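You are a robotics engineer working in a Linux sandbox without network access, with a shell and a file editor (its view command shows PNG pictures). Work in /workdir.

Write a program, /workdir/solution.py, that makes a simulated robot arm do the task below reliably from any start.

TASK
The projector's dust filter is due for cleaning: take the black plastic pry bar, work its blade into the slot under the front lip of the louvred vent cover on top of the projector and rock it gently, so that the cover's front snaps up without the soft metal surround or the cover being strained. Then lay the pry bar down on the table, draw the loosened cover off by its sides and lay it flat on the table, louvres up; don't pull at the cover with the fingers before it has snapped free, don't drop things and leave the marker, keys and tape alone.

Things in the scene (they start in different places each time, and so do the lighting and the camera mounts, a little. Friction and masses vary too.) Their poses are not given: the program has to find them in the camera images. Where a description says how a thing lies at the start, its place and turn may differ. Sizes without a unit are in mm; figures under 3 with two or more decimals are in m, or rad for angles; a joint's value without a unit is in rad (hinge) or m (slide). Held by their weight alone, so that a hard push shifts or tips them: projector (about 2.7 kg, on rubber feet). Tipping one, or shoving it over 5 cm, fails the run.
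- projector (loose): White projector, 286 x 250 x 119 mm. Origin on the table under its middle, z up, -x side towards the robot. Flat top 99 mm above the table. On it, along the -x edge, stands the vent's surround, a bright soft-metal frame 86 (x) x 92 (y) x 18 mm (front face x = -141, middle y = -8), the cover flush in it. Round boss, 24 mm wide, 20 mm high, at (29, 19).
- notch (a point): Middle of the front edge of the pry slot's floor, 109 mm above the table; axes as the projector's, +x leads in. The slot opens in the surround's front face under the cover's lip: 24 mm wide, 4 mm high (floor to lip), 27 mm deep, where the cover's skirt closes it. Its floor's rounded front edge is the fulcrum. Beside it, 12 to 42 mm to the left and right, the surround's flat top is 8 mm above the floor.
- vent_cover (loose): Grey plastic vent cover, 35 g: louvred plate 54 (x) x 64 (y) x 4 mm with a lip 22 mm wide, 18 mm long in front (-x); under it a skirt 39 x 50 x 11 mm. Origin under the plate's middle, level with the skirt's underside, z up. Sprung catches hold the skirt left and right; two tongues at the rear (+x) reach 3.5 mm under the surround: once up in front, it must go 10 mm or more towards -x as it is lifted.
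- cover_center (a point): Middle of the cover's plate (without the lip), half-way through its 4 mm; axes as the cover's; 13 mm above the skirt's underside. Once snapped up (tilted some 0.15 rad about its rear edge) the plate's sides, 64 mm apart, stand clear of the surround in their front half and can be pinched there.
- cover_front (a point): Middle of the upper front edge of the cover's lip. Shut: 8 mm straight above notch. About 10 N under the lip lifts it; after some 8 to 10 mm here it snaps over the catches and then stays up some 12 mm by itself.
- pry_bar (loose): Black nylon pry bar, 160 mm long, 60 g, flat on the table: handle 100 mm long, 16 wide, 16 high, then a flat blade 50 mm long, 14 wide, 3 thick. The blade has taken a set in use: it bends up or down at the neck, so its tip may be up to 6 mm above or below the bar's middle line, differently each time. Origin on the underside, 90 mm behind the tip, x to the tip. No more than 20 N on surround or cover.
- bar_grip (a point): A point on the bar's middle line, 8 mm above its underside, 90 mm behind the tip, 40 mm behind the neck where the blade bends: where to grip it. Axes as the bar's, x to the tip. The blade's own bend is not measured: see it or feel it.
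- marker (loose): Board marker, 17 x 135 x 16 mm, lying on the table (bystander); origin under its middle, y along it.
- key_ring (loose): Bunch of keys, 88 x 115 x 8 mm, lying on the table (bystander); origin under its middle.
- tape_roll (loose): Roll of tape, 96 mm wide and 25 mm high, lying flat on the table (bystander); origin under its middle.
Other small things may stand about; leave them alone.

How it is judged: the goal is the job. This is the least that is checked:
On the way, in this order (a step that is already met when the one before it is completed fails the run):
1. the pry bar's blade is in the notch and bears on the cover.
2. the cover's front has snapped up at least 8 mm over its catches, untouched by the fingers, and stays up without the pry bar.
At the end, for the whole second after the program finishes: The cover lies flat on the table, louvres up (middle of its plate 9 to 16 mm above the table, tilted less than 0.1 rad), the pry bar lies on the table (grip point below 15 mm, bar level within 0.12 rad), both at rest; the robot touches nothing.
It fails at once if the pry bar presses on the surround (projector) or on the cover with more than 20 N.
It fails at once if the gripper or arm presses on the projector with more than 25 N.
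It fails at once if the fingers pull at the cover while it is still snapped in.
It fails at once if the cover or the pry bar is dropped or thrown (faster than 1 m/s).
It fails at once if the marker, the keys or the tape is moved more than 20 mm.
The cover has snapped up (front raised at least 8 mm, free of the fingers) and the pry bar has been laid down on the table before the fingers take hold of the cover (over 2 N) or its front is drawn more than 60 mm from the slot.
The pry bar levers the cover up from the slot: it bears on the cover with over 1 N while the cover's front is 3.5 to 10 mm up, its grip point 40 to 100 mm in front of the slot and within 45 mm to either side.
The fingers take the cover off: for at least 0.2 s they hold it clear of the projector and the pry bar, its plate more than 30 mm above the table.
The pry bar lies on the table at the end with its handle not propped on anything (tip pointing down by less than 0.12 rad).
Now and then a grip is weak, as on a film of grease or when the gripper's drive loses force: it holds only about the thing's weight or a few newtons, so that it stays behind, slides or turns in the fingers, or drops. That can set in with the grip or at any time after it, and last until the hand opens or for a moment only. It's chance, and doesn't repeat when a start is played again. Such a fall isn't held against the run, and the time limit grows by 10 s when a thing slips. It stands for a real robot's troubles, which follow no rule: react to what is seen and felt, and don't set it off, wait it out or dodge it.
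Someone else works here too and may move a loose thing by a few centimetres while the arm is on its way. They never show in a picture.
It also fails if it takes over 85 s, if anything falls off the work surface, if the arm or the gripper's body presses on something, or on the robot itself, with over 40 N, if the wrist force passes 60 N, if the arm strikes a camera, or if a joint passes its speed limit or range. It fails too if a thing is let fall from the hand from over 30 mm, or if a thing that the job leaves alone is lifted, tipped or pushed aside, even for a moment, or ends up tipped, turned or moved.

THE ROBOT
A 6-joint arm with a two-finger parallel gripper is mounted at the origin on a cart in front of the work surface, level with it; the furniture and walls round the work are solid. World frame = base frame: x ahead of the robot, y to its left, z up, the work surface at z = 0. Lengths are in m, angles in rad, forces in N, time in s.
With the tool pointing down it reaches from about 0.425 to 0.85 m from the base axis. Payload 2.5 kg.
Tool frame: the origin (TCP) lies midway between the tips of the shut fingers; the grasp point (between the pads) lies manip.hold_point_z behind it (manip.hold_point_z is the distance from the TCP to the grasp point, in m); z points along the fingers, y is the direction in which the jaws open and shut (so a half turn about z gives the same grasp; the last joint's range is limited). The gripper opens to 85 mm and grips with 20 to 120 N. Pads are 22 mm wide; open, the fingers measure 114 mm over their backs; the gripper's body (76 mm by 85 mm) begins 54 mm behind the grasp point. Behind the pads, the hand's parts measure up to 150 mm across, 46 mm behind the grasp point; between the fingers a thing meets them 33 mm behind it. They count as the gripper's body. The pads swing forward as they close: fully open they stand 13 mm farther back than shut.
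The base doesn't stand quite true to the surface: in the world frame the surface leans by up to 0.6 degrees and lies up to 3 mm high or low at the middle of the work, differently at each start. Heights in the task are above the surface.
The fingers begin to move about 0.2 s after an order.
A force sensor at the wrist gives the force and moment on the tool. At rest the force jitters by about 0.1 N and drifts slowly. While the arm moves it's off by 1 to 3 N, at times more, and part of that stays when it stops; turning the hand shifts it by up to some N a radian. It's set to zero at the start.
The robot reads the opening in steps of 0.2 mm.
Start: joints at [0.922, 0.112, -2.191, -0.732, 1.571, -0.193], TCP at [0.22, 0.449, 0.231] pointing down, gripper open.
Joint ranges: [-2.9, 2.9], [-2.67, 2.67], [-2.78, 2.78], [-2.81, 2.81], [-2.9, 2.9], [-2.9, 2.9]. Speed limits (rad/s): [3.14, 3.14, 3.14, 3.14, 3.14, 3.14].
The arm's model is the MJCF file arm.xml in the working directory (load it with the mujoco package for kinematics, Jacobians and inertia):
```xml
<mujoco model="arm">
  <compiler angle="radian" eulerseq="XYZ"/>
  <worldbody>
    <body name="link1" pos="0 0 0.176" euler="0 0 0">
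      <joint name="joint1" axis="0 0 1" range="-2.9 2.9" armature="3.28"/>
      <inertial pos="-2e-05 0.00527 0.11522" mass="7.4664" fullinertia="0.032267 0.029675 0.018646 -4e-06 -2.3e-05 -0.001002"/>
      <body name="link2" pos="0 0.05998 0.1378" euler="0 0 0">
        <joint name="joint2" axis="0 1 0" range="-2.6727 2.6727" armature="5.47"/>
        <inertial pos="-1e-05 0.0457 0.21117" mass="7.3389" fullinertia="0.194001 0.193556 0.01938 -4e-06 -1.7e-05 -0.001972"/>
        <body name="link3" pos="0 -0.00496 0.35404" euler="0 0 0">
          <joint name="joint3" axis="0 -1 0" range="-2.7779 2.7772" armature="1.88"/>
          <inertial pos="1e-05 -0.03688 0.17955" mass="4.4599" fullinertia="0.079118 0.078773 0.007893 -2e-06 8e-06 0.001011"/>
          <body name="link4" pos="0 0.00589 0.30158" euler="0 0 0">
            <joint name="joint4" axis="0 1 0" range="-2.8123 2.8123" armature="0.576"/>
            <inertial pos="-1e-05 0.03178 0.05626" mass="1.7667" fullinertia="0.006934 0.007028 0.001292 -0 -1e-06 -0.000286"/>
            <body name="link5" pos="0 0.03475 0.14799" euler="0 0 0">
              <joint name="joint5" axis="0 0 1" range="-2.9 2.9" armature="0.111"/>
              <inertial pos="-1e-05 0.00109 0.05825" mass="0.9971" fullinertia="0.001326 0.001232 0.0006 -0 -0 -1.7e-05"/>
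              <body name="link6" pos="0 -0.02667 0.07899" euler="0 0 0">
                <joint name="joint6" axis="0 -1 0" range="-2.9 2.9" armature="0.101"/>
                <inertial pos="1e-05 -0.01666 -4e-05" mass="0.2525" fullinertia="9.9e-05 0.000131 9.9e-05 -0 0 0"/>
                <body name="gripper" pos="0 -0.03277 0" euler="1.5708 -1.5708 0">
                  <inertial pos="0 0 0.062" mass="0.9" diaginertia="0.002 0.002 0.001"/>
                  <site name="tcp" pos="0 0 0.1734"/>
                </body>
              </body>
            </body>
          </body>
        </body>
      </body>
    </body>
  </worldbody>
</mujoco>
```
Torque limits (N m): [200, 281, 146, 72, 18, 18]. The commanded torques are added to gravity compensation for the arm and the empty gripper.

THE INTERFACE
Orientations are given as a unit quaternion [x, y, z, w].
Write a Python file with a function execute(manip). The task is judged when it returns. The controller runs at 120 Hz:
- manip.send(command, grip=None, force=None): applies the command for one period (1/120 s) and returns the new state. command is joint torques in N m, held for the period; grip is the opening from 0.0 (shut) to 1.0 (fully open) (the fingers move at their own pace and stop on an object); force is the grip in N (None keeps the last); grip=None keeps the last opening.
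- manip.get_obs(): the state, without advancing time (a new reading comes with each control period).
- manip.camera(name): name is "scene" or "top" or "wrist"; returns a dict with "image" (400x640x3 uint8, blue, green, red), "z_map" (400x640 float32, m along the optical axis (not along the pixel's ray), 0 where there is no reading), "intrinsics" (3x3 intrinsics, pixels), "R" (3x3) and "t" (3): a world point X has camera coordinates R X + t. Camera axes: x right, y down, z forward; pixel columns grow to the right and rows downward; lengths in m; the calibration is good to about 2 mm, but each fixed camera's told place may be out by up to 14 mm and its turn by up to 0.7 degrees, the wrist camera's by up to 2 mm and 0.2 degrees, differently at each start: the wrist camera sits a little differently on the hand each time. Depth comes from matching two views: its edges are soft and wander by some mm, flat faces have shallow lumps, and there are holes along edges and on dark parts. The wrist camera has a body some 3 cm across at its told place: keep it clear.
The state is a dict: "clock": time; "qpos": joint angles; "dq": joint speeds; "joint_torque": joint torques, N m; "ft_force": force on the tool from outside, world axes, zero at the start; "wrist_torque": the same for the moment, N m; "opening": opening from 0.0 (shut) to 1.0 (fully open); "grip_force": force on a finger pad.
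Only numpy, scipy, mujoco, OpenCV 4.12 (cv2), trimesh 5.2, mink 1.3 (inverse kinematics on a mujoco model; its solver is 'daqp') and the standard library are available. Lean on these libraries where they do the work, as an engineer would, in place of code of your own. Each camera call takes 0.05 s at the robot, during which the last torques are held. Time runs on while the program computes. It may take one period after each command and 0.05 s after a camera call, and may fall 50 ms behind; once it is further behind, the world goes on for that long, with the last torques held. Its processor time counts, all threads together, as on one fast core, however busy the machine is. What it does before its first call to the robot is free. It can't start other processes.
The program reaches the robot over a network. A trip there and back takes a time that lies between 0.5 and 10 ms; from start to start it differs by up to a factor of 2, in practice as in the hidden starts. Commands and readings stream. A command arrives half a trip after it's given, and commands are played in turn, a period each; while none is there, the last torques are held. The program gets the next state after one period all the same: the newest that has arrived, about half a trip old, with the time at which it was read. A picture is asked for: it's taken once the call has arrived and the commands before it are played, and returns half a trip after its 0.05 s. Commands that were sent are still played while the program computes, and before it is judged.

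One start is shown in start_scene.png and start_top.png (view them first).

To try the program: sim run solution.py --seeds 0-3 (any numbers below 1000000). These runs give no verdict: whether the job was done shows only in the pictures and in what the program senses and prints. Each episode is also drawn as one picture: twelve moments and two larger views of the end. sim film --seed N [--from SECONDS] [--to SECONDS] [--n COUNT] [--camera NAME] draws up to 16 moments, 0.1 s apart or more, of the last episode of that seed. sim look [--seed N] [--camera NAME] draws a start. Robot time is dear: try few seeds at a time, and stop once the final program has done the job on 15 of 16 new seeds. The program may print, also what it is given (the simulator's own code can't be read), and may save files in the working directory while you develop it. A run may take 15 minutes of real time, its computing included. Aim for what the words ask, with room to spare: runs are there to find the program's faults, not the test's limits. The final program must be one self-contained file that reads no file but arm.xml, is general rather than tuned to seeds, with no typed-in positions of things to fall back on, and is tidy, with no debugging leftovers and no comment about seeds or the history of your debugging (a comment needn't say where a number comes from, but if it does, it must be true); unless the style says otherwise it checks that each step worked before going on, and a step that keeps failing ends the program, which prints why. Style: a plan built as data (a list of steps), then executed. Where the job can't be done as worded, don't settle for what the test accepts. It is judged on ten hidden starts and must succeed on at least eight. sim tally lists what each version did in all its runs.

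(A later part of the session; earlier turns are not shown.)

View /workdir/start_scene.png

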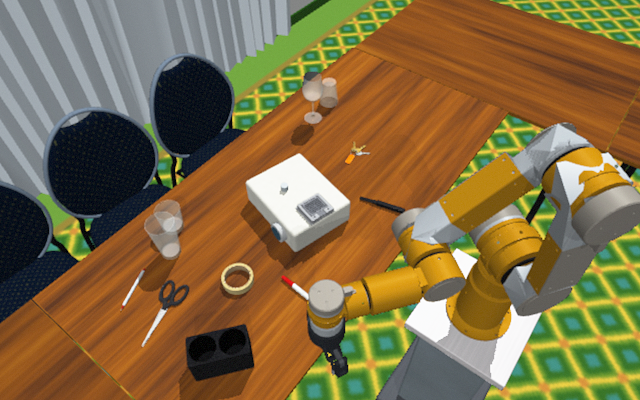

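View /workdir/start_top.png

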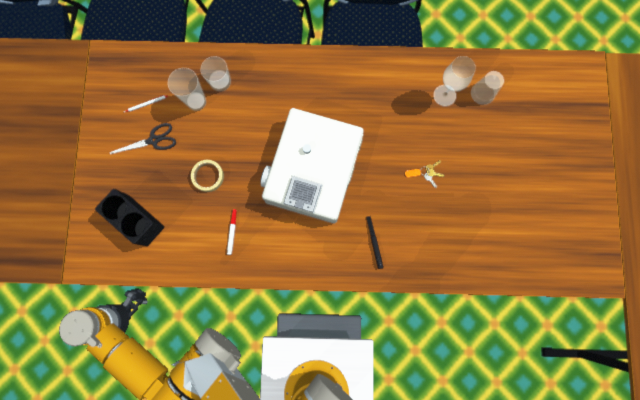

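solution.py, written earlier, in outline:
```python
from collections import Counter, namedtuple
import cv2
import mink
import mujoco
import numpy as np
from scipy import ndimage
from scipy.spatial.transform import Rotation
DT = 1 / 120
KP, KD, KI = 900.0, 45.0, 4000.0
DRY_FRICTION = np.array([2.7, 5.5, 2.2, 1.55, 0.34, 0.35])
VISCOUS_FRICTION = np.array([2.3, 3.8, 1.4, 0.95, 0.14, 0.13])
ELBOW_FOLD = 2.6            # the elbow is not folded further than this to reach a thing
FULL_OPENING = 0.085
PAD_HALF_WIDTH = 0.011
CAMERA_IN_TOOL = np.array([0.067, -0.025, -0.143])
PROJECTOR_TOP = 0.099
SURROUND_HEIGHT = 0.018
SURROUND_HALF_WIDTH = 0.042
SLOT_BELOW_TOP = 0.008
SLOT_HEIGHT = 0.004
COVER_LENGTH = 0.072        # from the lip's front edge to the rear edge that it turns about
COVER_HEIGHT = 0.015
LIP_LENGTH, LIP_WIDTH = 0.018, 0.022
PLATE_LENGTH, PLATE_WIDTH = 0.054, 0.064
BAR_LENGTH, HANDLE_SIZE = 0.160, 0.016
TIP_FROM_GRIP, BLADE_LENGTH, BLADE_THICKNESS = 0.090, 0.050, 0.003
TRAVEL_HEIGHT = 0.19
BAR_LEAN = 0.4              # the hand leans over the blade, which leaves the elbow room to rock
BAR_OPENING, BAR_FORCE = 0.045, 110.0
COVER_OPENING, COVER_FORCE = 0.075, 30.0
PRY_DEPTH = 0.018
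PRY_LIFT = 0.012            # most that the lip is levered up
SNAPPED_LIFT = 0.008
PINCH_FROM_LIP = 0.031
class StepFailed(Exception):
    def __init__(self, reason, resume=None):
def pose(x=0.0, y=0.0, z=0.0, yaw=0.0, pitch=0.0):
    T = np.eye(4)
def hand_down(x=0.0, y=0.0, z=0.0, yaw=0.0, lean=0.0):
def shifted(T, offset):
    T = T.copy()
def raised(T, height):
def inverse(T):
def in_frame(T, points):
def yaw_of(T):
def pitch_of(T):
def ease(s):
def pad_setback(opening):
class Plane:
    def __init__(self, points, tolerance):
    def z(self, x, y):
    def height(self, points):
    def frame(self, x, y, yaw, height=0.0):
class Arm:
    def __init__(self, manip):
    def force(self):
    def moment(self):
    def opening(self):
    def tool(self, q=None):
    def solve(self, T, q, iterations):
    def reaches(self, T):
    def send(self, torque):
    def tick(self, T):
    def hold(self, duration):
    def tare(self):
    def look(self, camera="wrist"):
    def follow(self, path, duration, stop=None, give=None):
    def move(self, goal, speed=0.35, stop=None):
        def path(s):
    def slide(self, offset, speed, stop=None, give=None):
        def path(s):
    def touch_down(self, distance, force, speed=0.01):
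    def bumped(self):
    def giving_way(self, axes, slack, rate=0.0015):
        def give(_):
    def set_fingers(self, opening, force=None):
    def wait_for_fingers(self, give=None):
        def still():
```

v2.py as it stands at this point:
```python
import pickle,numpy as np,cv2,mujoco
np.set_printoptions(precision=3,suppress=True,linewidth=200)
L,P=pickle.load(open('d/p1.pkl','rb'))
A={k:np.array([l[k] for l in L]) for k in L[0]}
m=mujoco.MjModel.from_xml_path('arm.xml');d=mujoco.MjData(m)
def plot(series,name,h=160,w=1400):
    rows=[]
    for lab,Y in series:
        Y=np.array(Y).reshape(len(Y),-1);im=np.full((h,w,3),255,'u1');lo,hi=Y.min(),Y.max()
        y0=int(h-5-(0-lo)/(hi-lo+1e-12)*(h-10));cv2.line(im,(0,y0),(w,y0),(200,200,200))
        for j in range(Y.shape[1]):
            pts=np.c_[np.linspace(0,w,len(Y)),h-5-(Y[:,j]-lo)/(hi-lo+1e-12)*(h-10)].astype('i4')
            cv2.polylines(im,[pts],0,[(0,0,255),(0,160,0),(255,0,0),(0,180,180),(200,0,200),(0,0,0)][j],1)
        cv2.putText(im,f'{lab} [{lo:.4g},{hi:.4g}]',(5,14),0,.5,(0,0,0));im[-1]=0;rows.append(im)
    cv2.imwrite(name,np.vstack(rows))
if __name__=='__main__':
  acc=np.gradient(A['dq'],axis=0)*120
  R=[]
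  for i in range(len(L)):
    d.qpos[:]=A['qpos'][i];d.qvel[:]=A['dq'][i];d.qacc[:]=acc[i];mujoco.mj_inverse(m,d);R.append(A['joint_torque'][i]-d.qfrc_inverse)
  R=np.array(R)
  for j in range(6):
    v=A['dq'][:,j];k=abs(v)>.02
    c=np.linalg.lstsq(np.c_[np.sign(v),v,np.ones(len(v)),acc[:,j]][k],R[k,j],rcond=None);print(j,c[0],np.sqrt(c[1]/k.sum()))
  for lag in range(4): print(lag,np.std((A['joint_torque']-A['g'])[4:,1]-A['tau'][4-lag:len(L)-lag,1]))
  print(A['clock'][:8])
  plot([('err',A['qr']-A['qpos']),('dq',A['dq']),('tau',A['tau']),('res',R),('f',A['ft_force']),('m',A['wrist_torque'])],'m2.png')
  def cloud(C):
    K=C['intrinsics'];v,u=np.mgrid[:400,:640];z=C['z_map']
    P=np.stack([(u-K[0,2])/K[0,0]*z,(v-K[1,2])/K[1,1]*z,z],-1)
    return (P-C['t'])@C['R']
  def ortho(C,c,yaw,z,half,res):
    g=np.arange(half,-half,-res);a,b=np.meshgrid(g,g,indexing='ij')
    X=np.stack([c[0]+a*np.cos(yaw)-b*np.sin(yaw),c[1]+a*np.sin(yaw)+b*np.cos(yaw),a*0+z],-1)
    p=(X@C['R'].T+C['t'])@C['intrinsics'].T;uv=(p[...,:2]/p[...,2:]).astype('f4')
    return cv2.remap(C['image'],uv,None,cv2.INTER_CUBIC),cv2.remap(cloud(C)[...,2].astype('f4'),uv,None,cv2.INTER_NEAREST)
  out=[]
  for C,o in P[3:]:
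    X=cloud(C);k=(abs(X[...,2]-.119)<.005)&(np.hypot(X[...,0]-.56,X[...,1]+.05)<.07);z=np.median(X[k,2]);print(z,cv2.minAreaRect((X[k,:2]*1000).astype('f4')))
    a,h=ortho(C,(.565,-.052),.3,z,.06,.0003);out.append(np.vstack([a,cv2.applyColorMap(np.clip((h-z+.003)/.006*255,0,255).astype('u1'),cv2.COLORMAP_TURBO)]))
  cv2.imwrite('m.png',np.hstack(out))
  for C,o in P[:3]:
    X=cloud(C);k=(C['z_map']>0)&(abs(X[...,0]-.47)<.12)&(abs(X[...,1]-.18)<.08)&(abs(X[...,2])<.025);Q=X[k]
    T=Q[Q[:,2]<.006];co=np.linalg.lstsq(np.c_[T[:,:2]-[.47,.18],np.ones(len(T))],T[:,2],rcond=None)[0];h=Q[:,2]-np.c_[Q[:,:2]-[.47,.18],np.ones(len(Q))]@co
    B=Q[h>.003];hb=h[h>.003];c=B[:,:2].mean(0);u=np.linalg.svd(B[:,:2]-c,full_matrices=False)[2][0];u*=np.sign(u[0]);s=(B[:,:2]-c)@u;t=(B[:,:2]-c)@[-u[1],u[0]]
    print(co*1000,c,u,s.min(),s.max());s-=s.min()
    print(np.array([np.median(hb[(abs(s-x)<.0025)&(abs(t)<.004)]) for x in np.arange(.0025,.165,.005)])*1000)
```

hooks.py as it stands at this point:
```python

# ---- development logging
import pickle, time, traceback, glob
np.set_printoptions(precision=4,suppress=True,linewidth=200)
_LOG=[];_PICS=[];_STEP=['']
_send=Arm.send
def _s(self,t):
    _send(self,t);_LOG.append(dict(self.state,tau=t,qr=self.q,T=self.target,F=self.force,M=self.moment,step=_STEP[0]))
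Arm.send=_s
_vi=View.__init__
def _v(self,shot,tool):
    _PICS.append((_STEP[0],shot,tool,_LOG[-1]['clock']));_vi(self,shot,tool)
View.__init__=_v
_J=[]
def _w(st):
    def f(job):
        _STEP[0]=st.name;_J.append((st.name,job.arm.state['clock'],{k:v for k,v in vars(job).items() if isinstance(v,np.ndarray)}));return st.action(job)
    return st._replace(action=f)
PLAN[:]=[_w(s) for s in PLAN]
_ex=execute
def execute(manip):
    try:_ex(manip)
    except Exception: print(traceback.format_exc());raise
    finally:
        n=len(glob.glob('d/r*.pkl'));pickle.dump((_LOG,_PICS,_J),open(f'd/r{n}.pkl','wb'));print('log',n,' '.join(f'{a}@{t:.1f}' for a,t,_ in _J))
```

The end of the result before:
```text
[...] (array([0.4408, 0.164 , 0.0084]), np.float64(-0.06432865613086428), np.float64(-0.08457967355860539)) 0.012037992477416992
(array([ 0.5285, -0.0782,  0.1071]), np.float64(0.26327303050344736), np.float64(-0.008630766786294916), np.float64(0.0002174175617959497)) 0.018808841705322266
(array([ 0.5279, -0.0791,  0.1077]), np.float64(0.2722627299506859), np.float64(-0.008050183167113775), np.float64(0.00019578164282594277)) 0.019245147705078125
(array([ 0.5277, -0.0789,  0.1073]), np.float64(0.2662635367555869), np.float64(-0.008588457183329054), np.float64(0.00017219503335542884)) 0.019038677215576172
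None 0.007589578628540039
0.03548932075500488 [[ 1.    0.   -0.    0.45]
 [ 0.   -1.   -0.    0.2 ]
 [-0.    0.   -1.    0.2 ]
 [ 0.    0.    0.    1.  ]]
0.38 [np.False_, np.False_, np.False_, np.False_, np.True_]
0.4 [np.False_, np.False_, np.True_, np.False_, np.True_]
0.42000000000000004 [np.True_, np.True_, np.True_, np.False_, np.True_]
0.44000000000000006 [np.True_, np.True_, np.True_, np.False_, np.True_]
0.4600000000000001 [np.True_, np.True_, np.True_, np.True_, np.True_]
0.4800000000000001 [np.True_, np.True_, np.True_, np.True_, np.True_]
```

```bash
cd /workdir; cat > go.sh <<'E'
cat solution.py hooks.py ${2:-} > dev.py; sim run dev.py --seeds $1
E
cat > pl.py <<'E'
import sys,pickle,numpy as np,cv2,mujoco
from solution import *
np.set_printoptions(precision=4,suppress=True,linewidth=200)
m=mujoco.MjModel.from_xml_path('arm.xml');d=mujoco.MjData(m)
def fk(q):
    d.qpos[:]=q;mujoco.mj_kinematics(m,d);T=np.eye(4);T[:3,:3]=d.site_xmat[0].reshape(3,3);T[:3,3]=d.site_xpos[0];return T
def plot(series,name,t,h=150,w=1400):
    rows=[];X=(t-t[0])/(t[-1]-t[0])*w
    for lab,Y in series:
        Y=np.array(Y).reshape(len(Y),-1);im=np.full((h,w,3),255,'u1');lo,hi=Y.min(),Y.max()
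        y0=int(h-5-(0-lo)/(hi-lo+1e-12)*(h-10));cv2.line(im,(0,y0),(w,y0),(200,200,200))
        for s in range(int(t[0])+1,int(t[-1])+1):
            x=int((s-t[0])/(t[-1]-t[0])*w);cv2.line(im,(x,0),(x,h),(225,225,225));cv2.putText(im,str(s),(x,h-4),0,.35,(0,0,0))
        for j in range(Y.shape[1]):
            pts=np.c_[X,h-5-(Y[:,j]-lo)/(hi-lo+1e-12)*(h-10)].astype('i4')
            cv2.polylines(im,[pts],0,[(0,0,255),(0,160,0),(255,0,0),(0,180,180),(200,0,200),(0,0,0)][j],1)
        cv2.putText(im,f'{lab} [{lo:.4g},{hi:.4g}]',(5,14),0,.5,(0,0,0));im[-1]=0;rows.append(im)
    cv2.imwrite(name,np.vstack(rows))
def load(n): return pickle.load(open(f'd/r{n}.pkl','rb'))
if __name__=='__main__':
    L,P,J=load(sys.argv[1]);t0,t1=float(sys.argv[2]),float(sys.argv[3])
    L=[l for l in L if t0<=l['clock']<=t1];A={k:np.array([l[k] for l in L]) for k in L[0]}
    S=[j[2] for j in J if j[1]<=t1][-1];N=S.get('notch',np.eye(4));B=S.get('blade',np.eye(4)) if len(sys.argv)<5 else np.eye(4)
    T=np.array([inverse(N)@fk(q)@B for q in A['qpos']]);Tr=np.array([inverse(N)@t@B for t in A['T']])
    plot([('x',np.c_[T[:,0,3],Tr[:,0,3]]*1e3),('z',np.c_[T[:,2,3],Tr[:,2,3]]*1e3),('err',(Tr-T)[:,:3,3]*1e3),('pitch',np.arcsin(T[:,2,0])),('F',A['F']@N[:3,:3]),('M',A['M']@N[:3,:3]),('open',A['opening']*85),('grip',A['grip_force'])],'m2.png',A['clock'])
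    ims=[cv2.putText(p[1]['image'].copy(),f'{p[0]} {p[3]:.1f}',(5,20),0,.7,(255,255,255),2) for p in P if p[1]['intrinsics'][0,0]<420]
    ims+= [ims[0]*0]*(-len(ims)%3);cv2.imwrite('m.png',np.vstack([np.hstack(ims[i:i+3]) for i in range(0,len(ims),3)]))
E
sh go.sh 1
```

```text
seed 1: ran (27.12 s, 0.16 s of it while the program computed)
  peaks (forces smoothed over 0.04 s; joint_speed as a share of its limit): {'wrist_N': 5.56, 'joint_speed': 0.46}
  printed:
    miss 0.00038239050808970033
    25.4 s, check snap: the vent is not where it was expected
    Giving up: 'check snap' keeps failing.
    log 0 survey@0.0 find bar@0.2 take bar@2.8 aim@6.5 insert blade@8.7 rock@15.2 check snap@22.3
seed 1 drawn, picture: /workdir/pics/film_3_1.png
1 run
```

```bash
cd /workdir; python pl.py 0 10.5 22.3
```

View /workdir/m2.png

View /workdir/m.png

View /workdir/pics/film_3_1.png

```text
Traceback (most recent call last):
  File "/workdir/pl.py", line 25, in <module>
    plot([('x',np.c_[T[:,0,3],Tr[:,0,3]]*1e3),('z',np.c_[T[:,2,3],Tr[:,2,3]]*1e3),('err',(Tr-T)[:,:3,3]*1e3),('pitch',np.arcsin(T[:,2,0])),('F',A['F']@N[:3,:3]),('M',A['M']@N[:3,:3]),('open',A['opening']*85),('grip',A['grip_force'])],'m2.png',A['clock'])
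    ~~~~^^^^^^^^^^^^^^^^^^^^^^^^^^^^^^^^^^^^^^^^^^^^^^^^^^^^^^^^^^^^^^^^^^^^^^^^^^^^^^^^^^^^^^^^^^^^^^^^^^^^^^^^^^^^^^^^^^^^^^^^^^^^^^^^^^^^^^^^^^^^^^^^^^^^^^^^^^^^^^^^^^^^^^^^^^^^^^^^^^^^^^^^^^^^^^^^^^^^^^^^^^^^^^^^^^^^^^^^^^^^^^^^^^^^^^^^^^^^^^^^^^^^^^
  File "/workdir/pl.py", line 11, in plot
    y0=int(h-5-(0-lo)/(hi-lo+1e-12)*(h-10));cv2.line(im,(0,y0),(w,y0),(200,200,200))
                                            ~~~~~~~~^^^^^^^^^^^^^^^^^^^^^^^^^^^^^^^^
cv2.error: OpenCV(4.12.0) :-1: error: (-5:Bad argument) in function 'line'
> Overload resolution failed:
>  - Can't parse 'pt1'. Sequence item with index 1 has a wrong type
>  - Can't parse 'pt1'. Sequence item with index 1 has a wrong type
```

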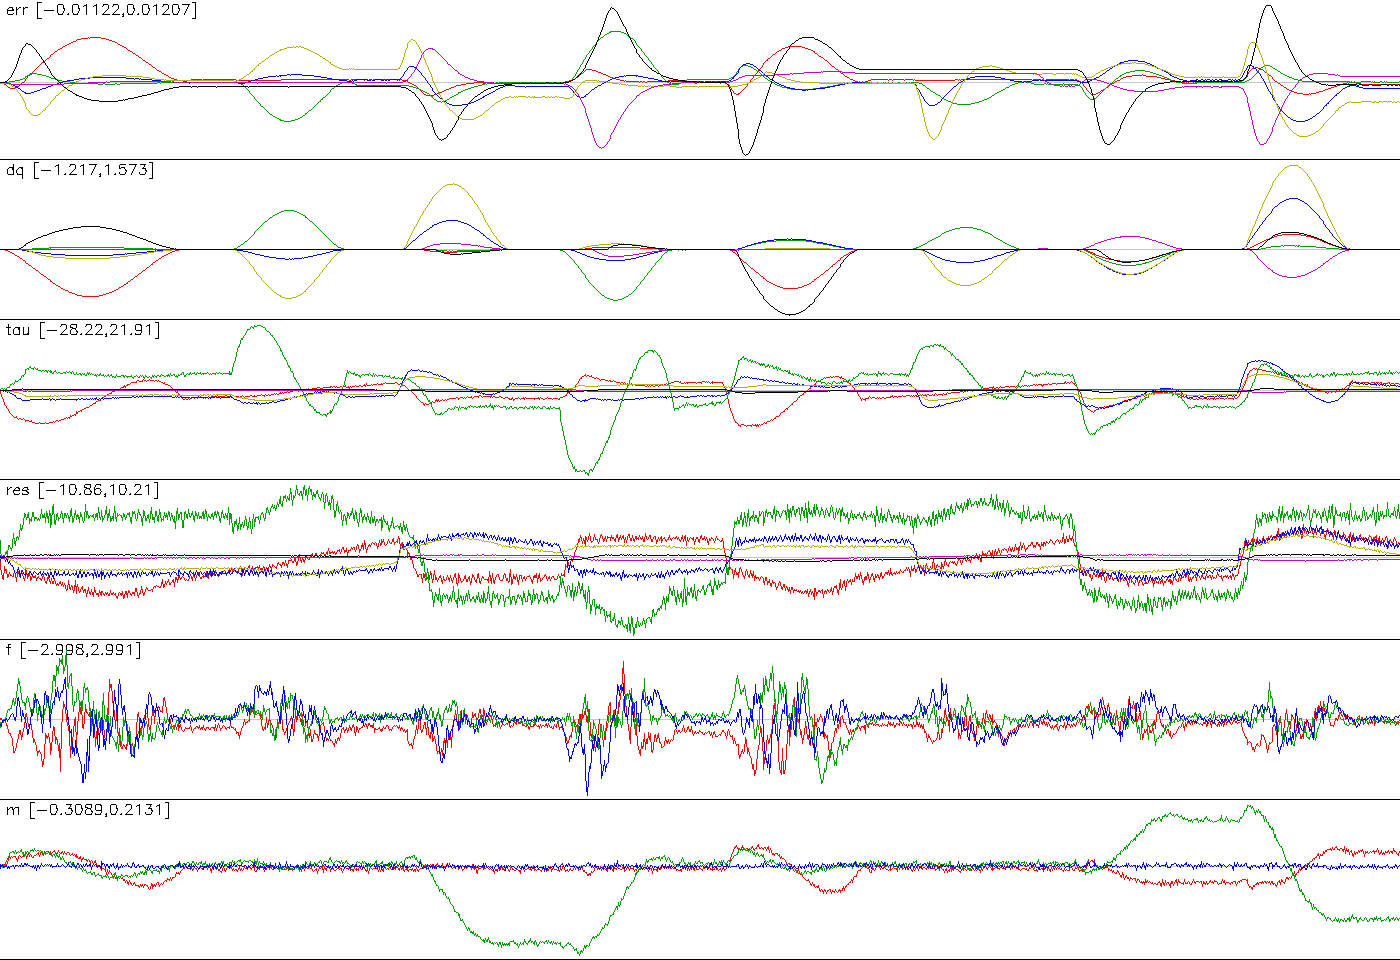

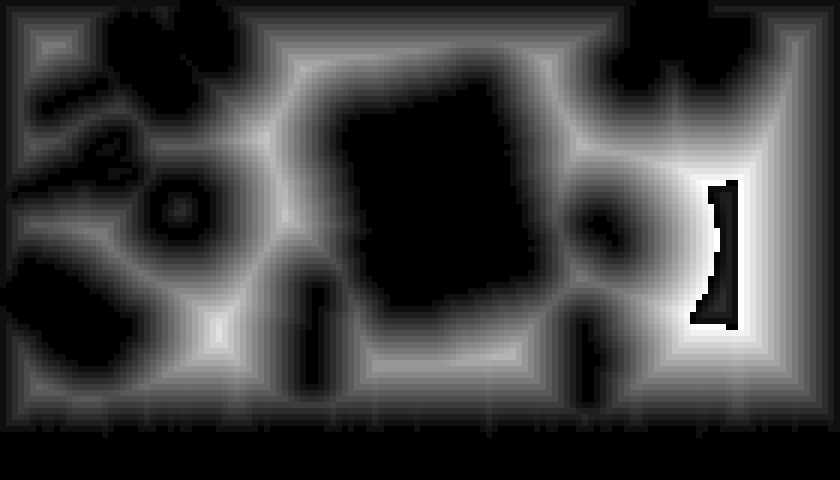

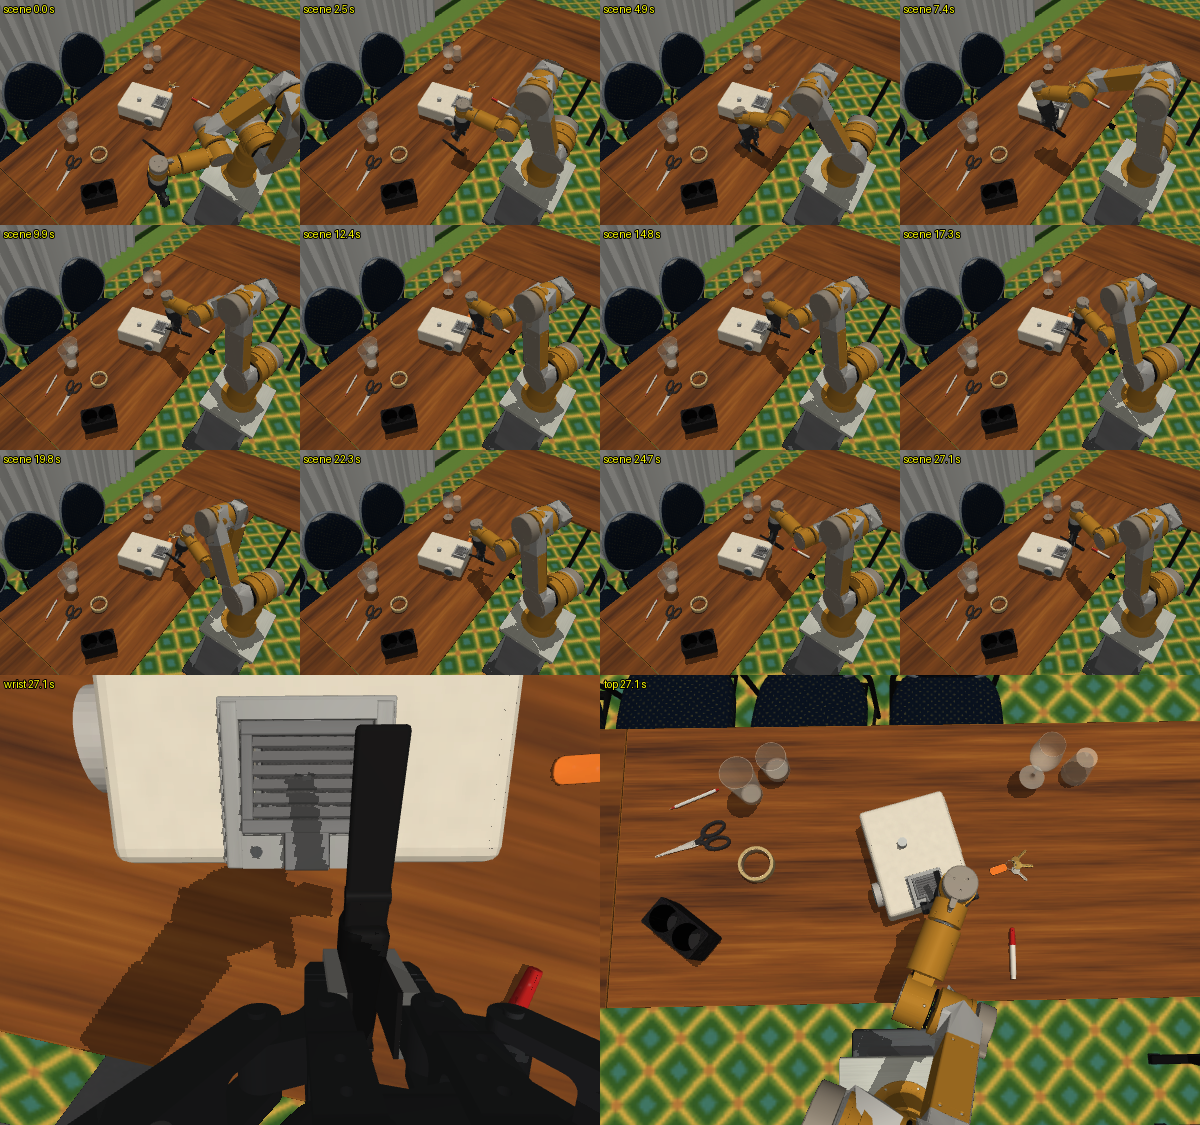

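```bash
cd /workdir; sed -i 's/lo,hi=Y.min(),Y.max()/lo,hi=Y.min()-1e-3,Y.max()+1e-3/' pl.py; python pl.py 0 10.5 22.3
```

View /workdir/m2.png

View /workdir/m.png

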